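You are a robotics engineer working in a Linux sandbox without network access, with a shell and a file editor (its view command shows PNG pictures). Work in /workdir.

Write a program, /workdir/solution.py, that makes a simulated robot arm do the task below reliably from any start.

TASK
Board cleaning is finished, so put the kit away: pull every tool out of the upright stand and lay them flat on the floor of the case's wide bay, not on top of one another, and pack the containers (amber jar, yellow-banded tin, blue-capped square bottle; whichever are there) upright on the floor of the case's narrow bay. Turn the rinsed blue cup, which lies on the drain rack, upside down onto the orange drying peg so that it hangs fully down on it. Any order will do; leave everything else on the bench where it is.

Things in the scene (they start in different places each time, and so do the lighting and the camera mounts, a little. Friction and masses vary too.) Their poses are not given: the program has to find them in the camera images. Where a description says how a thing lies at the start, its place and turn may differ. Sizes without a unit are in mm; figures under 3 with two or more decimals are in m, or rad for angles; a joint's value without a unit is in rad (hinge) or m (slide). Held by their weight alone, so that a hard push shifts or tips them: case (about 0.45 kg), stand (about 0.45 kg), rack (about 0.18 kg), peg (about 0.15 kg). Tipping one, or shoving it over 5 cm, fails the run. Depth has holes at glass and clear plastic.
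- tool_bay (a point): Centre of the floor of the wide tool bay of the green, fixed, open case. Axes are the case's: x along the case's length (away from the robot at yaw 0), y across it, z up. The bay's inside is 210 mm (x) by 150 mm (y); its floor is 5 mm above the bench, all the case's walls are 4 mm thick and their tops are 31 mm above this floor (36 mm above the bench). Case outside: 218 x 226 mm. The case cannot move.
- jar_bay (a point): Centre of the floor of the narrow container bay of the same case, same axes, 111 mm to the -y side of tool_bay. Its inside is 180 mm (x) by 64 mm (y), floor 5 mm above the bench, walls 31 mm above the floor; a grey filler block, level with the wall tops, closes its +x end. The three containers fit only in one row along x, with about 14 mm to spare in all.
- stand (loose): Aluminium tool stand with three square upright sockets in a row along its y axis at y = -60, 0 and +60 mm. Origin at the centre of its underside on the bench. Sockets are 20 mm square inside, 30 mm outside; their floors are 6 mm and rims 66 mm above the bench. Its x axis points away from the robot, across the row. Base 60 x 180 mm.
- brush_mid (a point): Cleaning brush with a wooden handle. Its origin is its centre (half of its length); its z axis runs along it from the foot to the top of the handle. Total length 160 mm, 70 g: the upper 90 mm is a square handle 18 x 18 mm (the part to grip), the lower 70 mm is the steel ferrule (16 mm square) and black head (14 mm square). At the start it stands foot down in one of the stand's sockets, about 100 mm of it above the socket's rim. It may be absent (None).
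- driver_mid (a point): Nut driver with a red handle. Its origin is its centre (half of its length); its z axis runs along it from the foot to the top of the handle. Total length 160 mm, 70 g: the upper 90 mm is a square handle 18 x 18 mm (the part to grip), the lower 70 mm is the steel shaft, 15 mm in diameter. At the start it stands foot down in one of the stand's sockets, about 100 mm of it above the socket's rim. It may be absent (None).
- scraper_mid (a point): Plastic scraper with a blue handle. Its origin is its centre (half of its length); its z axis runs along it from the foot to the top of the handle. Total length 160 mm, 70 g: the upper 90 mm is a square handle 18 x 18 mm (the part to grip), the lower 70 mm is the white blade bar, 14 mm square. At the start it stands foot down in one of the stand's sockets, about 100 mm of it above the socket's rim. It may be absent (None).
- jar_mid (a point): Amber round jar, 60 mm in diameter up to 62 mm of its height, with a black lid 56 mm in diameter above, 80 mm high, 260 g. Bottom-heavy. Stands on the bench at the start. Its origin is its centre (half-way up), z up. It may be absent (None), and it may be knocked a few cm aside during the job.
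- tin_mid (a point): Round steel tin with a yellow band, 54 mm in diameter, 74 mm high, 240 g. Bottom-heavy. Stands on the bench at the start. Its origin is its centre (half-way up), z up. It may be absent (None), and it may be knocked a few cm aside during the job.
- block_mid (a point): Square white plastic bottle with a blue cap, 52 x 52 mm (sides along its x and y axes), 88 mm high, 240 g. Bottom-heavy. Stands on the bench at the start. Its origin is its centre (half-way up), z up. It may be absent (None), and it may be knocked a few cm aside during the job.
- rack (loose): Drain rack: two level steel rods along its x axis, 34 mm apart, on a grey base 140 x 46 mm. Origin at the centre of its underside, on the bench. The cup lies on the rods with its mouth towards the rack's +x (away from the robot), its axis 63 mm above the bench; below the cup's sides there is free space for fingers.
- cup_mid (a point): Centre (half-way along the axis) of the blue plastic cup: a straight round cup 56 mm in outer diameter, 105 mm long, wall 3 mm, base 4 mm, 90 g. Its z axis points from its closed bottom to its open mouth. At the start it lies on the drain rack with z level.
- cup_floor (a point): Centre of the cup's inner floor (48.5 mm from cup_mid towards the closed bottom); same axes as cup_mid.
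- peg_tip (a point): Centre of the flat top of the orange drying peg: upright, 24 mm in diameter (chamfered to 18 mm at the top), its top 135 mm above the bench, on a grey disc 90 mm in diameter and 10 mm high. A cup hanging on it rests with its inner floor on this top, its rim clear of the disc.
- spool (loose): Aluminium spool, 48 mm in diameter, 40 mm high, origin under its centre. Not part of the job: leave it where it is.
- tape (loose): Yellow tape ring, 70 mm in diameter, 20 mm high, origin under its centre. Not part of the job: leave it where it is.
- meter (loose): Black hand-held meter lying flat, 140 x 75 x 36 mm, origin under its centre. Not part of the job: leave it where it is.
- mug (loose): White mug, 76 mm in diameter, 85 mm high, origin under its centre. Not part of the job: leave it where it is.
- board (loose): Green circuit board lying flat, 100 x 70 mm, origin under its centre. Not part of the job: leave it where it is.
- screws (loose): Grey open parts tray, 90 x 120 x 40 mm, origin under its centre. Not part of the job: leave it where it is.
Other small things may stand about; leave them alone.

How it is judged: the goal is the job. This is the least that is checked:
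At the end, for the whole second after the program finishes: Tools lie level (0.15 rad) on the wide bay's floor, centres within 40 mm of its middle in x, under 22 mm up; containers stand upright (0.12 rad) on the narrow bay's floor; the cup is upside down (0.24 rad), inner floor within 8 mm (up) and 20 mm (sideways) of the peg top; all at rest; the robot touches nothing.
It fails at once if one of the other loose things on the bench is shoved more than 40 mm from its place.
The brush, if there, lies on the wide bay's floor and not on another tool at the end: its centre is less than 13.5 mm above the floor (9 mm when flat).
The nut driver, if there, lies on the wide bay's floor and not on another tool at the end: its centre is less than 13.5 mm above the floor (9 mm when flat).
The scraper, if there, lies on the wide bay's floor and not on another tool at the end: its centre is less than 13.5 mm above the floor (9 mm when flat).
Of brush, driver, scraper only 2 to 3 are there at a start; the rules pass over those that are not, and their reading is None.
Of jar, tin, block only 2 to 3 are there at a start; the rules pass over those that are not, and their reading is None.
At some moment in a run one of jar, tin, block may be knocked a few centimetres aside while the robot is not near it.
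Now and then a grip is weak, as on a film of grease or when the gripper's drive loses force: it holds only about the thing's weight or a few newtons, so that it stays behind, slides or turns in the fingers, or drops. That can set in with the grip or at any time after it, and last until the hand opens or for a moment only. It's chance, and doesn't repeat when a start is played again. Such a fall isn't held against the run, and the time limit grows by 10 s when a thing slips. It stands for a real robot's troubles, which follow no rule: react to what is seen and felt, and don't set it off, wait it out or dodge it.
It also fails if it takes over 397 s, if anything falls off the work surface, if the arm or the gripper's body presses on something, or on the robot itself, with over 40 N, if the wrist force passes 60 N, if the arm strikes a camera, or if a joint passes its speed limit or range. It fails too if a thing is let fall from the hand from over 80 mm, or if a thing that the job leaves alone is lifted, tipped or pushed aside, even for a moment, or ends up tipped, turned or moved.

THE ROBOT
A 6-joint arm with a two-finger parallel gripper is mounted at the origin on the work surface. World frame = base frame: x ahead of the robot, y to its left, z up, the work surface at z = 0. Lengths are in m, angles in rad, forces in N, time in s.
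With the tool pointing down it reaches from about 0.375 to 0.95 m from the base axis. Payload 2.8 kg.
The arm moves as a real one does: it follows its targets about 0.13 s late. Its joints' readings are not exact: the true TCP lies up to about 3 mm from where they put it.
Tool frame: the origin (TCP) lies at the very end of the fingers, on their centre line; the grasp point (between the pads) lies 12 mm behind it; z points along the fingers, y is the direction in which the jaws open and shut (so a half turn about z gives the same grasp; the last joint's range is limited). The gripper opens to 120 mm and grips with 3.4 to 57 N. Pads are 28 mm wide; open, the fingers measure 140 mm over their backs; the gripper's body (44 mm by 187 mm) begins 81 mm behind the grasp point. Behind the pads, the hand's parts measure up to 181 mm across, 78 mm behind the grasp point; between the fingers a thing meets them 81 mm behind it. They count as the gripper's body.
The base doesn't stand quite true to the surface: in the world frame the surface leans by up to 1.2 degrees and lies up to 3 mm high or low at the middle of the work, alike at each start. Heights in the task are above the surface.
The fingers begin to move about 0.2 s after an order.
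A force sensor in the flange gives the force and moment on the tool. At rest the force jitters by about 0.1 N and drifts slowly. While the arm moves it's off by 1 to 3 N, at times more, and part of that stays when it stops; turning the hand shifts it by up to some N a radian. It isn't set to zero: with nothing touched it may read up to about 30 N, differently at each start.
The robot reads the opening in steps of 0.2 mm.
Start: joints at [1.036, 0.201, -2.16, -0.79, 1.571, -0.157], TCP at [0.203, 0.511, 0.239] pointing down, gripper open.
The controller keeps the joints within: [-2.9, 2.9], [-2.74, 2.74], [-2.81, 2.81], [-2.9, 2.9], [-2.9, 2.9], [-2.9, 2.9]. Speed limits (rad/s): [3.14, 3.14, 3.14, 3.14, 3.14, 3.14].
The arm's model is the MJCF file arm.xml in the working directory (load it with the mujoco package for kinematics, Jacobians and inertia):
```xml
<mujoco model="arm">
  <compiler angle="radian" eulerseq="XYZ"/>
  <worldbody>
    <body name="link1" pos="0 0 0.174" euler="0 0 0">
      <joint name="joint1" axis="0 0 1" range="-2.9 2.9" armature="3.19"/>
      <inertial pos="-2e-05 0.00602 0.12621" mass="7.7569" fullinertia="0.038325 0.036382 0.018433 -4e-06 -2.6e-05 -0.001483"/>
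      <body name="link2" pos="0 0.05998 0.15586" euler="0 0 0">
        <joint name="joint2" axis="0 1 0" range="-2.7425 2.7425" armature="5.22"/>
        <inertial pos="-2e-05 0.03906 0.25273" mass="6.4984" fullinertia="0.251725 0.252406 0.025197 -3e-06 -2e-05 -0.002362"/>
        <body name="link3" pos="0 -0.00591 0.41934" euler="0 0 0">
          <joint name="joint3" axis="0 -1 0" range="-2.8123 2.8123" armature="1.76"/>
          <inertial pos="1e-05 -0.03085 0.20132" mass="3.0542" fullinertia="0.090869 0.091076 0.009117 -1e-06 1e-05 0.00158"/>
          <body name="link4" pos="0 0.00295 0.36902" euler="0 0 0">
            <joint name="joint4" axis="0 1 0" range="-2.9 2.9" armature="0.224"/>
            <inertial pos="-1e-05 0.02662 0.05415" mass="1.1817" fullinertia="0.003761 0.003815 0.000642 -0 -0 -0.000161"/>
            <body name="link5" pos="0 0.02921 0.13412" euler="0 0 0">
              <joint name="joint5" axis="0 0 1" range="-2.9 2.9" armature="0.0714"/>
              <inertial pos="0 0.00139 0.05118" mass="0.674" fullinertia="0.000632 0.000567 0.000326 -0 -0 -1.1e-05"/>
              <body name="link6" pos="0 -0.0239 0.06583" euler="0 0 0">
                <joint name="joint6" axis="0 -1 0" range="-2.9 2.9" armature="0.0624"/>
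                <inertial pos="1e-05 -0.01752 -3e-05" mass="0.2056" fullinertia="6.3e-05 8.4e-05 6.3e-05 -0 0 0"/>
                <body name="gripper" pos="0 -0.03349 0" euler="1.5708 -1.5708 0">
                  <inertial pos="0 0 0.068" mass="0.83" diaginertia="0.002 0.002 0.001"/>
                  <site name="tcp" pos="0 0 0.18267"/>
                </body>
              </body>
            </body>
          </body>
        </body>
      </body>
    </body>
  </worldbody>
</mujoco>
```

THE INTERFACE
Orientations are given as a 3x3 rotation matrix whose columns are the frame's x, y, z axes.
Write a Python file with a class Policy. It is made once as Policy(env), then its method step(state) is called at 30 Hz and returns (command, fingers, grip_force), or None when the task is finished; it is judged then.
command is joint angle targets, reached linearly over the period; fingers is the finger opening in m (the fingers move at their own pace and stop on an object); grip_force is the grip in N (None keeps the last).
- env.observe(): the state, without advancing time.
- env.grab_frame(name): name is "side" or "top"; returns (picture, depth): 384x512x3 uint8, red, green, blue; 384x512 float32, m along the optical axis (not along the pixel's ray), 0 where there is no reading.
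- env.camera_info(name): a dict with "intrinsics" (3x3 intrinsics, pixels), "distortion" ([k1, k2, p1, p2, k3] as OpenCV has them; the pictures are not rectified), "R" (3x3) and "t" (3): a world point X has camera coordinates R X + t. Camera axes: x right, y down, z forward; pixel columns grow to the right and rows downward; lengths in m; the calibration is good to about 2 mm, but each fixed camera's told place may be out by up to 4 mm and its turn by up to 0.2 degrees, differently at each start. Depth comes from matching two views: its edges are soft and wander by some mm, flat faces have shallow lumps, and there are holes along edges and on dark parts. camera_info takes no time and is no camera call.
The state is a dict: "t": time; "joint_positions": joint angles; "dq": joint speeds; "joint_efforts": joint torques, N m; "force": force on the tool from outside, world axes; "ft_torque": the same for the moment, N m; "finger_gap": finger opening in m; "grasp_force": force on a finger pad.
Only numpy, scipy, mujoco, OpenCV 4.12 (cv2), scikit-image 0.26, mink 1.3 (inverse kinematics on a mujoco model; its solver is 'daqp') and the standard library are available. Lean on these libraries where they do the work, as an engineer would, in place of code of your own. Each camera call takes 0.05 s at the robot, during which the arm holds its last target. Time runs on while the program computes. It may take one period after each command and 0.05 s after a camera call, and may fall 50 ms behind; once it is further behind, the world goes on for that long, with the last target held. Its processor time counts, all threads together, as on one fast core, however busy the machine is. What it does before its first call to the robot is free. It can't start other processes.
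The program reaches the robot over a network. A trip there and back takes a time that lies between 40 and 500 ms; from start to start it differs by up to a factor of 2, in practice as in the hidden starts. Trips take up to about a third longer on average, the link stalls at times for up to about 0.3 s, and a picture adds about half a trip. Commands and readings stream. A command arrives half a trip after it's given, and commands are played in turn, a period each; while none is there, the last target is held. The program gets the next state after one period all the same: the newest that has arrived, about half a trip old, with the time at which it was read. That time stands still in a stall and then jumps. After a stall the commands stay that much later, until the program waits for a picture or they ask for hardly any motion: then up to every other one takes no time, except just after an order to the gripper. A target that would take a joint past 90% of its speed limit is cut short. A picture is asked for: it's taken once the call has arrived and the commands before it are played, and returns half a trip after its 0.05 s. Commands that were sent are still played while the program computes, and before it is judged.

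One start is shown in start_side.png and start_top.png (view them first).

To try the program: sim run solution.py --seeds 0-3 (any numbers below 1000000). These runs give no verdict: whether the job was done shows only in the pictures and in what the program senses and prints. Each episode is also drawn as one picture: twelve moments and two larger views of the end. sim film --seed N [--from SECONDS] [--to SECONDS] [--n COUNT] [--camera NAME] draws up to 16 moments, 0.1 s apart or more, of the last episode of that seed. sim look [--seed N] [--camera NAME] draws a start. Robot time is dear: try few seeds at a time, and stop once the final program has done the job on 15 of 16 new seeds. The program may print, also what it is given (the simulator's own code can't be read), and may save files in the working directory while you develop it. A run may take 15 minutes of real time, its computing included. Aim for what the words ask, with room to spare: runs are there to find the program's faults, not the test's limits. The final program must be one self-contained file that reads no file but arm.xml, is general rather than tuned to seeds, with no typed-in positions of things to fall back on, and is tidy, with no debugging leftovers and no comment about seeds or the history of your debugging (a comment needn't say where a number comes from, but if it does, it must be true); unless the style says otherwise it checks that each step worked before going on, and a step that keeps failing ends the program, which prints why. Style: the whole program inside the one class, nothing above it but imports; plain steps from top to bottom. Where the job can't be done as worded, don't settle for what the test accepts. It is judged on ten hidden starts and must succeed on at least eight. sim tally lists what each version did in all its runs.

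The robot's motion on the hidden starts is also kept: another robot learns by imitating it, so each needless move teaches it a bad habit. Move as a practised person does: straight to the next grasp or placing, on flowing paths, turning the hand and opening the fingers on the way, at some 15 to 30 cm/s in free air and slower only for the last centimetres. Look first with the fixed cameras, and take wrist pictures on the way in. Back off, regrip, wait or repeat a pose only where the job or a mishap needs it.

```bash
cd /workdir; ls -la; cat arm.xml | head -5; sim --help; nproc; python -V
```

View /workdir/start_side.png

View /workdir/start_top.png

```text
total 560
drwxr-xr-x  3 agent agent   4096 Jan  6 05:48 .
drwxr-xr-x 23 root  root    4096 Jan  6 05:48 ..
-rw-r--r--  1 agent agent   2091 Jan  1  1970 arm.xml
drwxr-xr-x  2 agent agent   4096 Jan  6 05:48 pics
-rw-r--r--  1 agent agent 273900 Jan  1  1970 start_side.png
-rw-r--r--  1 agent agent 280034 Jan  1  1970 start_top.png
<mujoco model="arm">
  <compiler angle="radian" eulerseq="XYZ"/>
  <worldbody>
    <body name="link1" pos="0 0 0.174" euler="0 0 0">
      <joint name="joint1" axis="0 0 1" range="-2.9 2.9" armature="3.19"/>
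usage: sim [-h] {run,look,film,tally} ...

positional arguments:
  {run,look,film,tally}

options:
  -h, --help            show this help message and exit
4
Python 3.13.15
```

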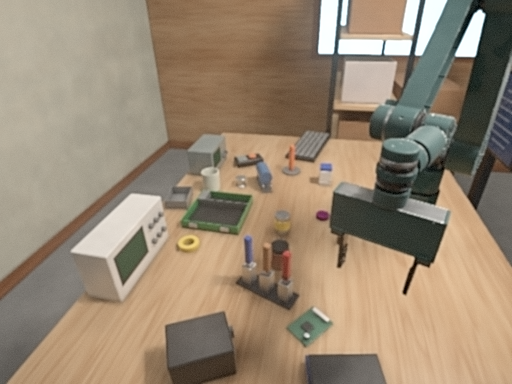

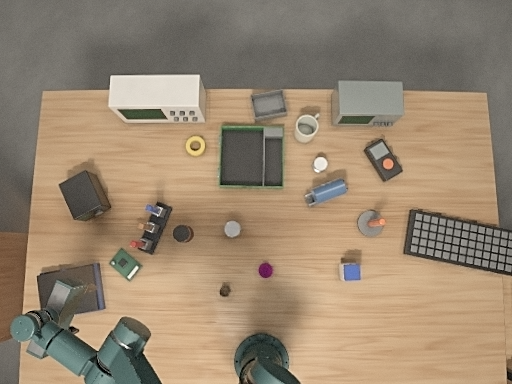

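```bash
cd /workdir; for c in run look film tally; do sim $c --help; done; ls pics; sim tally; python -c "import matplotlib; print('mpl')"; pip list 2>/dev/null
```

```text
usage: sim run [-h] [--seeds SEEDS] [--film] program

positional arguments:
  program

options:
  -h, --help     show this help message and exit
  --seeds SEEDS
  --film
usage: sim look [-h] [--seed SEED] [--camera CAMERA]

options:
  -h, --help       show this help message and exit
  --seed SEED
  --camera CAMERA
usage: sim film [-h] [--seed SEED] [--from START] [--to STOP] [--n N]
                [--camera CAMERA]

options:
  -h, --help       show this help message and exit
  --seed SEED
  --from START
  --to STOP
  --n N
  --camera CAMERA
usage: sim tally [-h] [program]

positional arguments:
  program

options:
  -h, --help  show this help message and exit
no runs yet
Traceback (most recent call last):
  File "<string>", line 1, in <module>
    import matplotlib; print('mpl')
    ^^^^^^^^^^^^^^^^^
ModuleNotFoundError: No module named 'matplotlib'
```

```bash
cd /workdir; mkdir -p data; cat > capture.py <<'E'
import numpy as np, pickle, time, os
class Policy:
    def __init__(s, env):
        s.env=env
        d={'info':{n:env.camera_info(n) for n in('top','side')},'st':env.observe(),'top':[],'side':[],'t':[]}
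        for i in range(4):
            for n in('top','side'):
                d[n].append(env.grab_frame(n)); d['t'].append(env.observe()['t'])
        k=len(os.listdir('/workdir/data'))
        pickle.dump(d,open('/workdir/data/c%d_%d.pkl'%(k,os.getpid()),'wb'))
        print(k,os.getpid(),d['t'],d['info'],d['st'],[a for a in dir(env) if a[0]!='_'])
    def step(s,st):
        return None
E
time sim run capture.py --seeds 0-1; ls data pics
```

```text
seed 0: ran (3.68 s)
  peaks (forces smoothed over 0.04 s; joint_speed as a share of its limit): {'wrist_N': 0.14, 'joint_speed': 0.0}
  printed:
    1 928 [0.2, 0.55, 0.8333, 1.125, 1.4333, 1.7083, 2.025, 2.3083] {'top': {'intrinsics': array([[368.15752074,   0.        , 248.17875455],
           [  0.        , 368.15752074, 188.82878789],
           [  0.        ,   0.        ,   1.        ]]), 'distortion': array([-0.06967318,  0.        ,  0.        ,  0.        ,  0.        ]), 'R': array([[-0.0058591 , -0.99998187,  0.0013929 ],
           [-0.98788445,  0.00557219, -0.15509112],
           [ 0.15508055, -0.00228471, -0.98789919]]), 't': array([0.02472543, 0.58229889, 1.19707702])}, 'side': {'intrinsics': array([[318.6709923 ,   0.        , 253.31163011],
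           [  0.        , 318.6709923 , 190.79053712],
           [  0.        ,   0.        ,   1.        ]]), 'distortion': array([-0.03972503,  0.        ,  0.        ,  0.        ,  0.        ]), 'R': array([[-0.96663073, -0.25434811,  0.03052986],
           [-0.15530773,  0.48707513, -0.85944012],
           [ 0.20372664, -0.83550276, -0.51032401]]), 't': array([0.55886495, 0.1679016 , 1.12657648])}} {'t': 0.0, 'joint_positions': array([ 1.03568112,  0.20553892, -2.16070267, -0.78563187,  1.57084424,
           -0.15740159]), 'dq': array([ 1.12811610e-03, -1.59202139e-04, -2.06515194e-03,  3.58820356e-04,
           -4.16065528e-05, -3.87269851e-04]), 'joint_efforts': array([-3.77319041e-01, -2.29974680e+01,  2.37479523e+01, -3.87972595e+00,
           -2.06551721e-02,  7.93735209e-03]), 'force': array([  4.68439695,   8.82199391, -14.76526657]), 'ft_torque': array([ 0.21810807, -0.27492313, -0.09377638]), 'grasp_force': 0.0, 'finger_gap': 0.12013199999999999} ['PlanningError', 'camera_info', 'grab_frame', 'observe']
seed 1: ran (3.76 s)
  peaks (forces smoothed over 0.04 s; joint_speed as a share of its limit): {'wrist_N': 0.14, 'joint_speed': 0.0}
  printed:
    0 929 [0.2167, 0.5, 0.825, 1.1417, 1.425, 1.75, 2.0667, 2.375] {'top': {'intrinsics': array([[368.15752074,   0.        , 248.17875455],
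           [  0.        , 368.15752074, 188.82878789],
           [  0.        ,   0.        ,   1.        ]]), 'distortion': array([-0.06967318,  0.        ,  0.        ,  0.        ,  0.        ]), 'R': array([[-1.99939065e-02, -9.99794431e-01, -3.36732690e-03],
           [-9.86421720e-01,  2.02753843e-02, -1.62975764e-01],
           [ 1.63010535e-01,  6.30822083e-05, -9.86624326e-01]]), 't': array([0.04587688, 0.58045745, 1.21727481])}, 'side': {'intrinsics': array([[318.6709923 ,   0.        , 253.31163011],
           [  0.        , 318.6709923 , 190.79053712],
           [  0.        ,   0.        ,   1.        ]]), 'distortion': array([-0.03972503,  0.        ,  0.        ,  0.        ,  0.        ]), 'R': array([[-0.97308949, -0.23037502, -0.00491885],
           [-0.11530825,  0.50531446, -0.85519665],
           [ 0.19950151, -0.83161569, -0.51828033]]), 't': array([0.56507297, 0.13794492, 1.14918467])}} {'t': 0.0, 'joint_positions': array([ 1.03568242,  0.20554011, -2.16070448, -0.78563316,  1.57084461,
           -0.15739817]), 'dq': array([ 0.00054997,  0.00024835, -0.00194184,  0.00067198,  0.00156718,
            0.00034221]), 'joint_efforts': array([-3.72818025e-01, -2.30246856e+01,  2.37582252e+01, -3.87664352e+00,
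            2.28100768e-03,  1.89636122e-02]), 'force': array([ 1.26361998, -8.53961209, -3.8109136 ]), 'ft_torque': array([-0.08228329,  0.04096854, -0.10031612]), 'grasp_force': 0.0, 'finger_gap': 0.12013199999999999} ['PlanningError', 'camera_info', 'grab_frame', 'observe']
2 run
data:
c0_929.pkl
c1_928.pkl

pics:

real	0m9.032s
user	0m0.040s
sys	0m0.000s
```

```bash
cd /workdir; sed -i "s/print(k,os.getpid().*/print(k,os.getpid(),d['t'][-1])/" capture.py; sim run capture.py --seeds 2-11 | grep -v peaks; ls data pics
```

```text
seed 2: ran (3.57 s)
  printed:
    2 1694 2.2
seed 3: ran (3.99 s)
  printed:
    5 1697 2.6
seed 4: ran (3.36 s)
  printed:
    3 1701 1.9917
seed 5: ran (4.43 s)
  printed:
    4 1699 3.025
seed 6: ran (4.43 s)
  printed:
    7 3187 3.0
seed 7: ran (3.33 s)
  printed:
    6 3190 1.975
seed 8: ran (4.27 s)
  printed:
    9 3193 2.8667
seed 9: ran (3.41 s)
  printed:
    8 3196 2.0417
seed 10: ran (4.58 s)
  printed:
    10 4641 3.175
seed 11: ran (3.66 s)
  printed:
    11 4678 2.2833
10 run
data:
c0_929.pkl
c10_4641.pkl
c11_4678.pkl
c1_928.pkl
c2_1694.pkl
c3_1701.pkl
c4_1699.pkl
c5_1697.pkl
c6_3190.pkl
c7_3187.pkl
c8_3196.pkl
c9_3193.pkl

pics:
```

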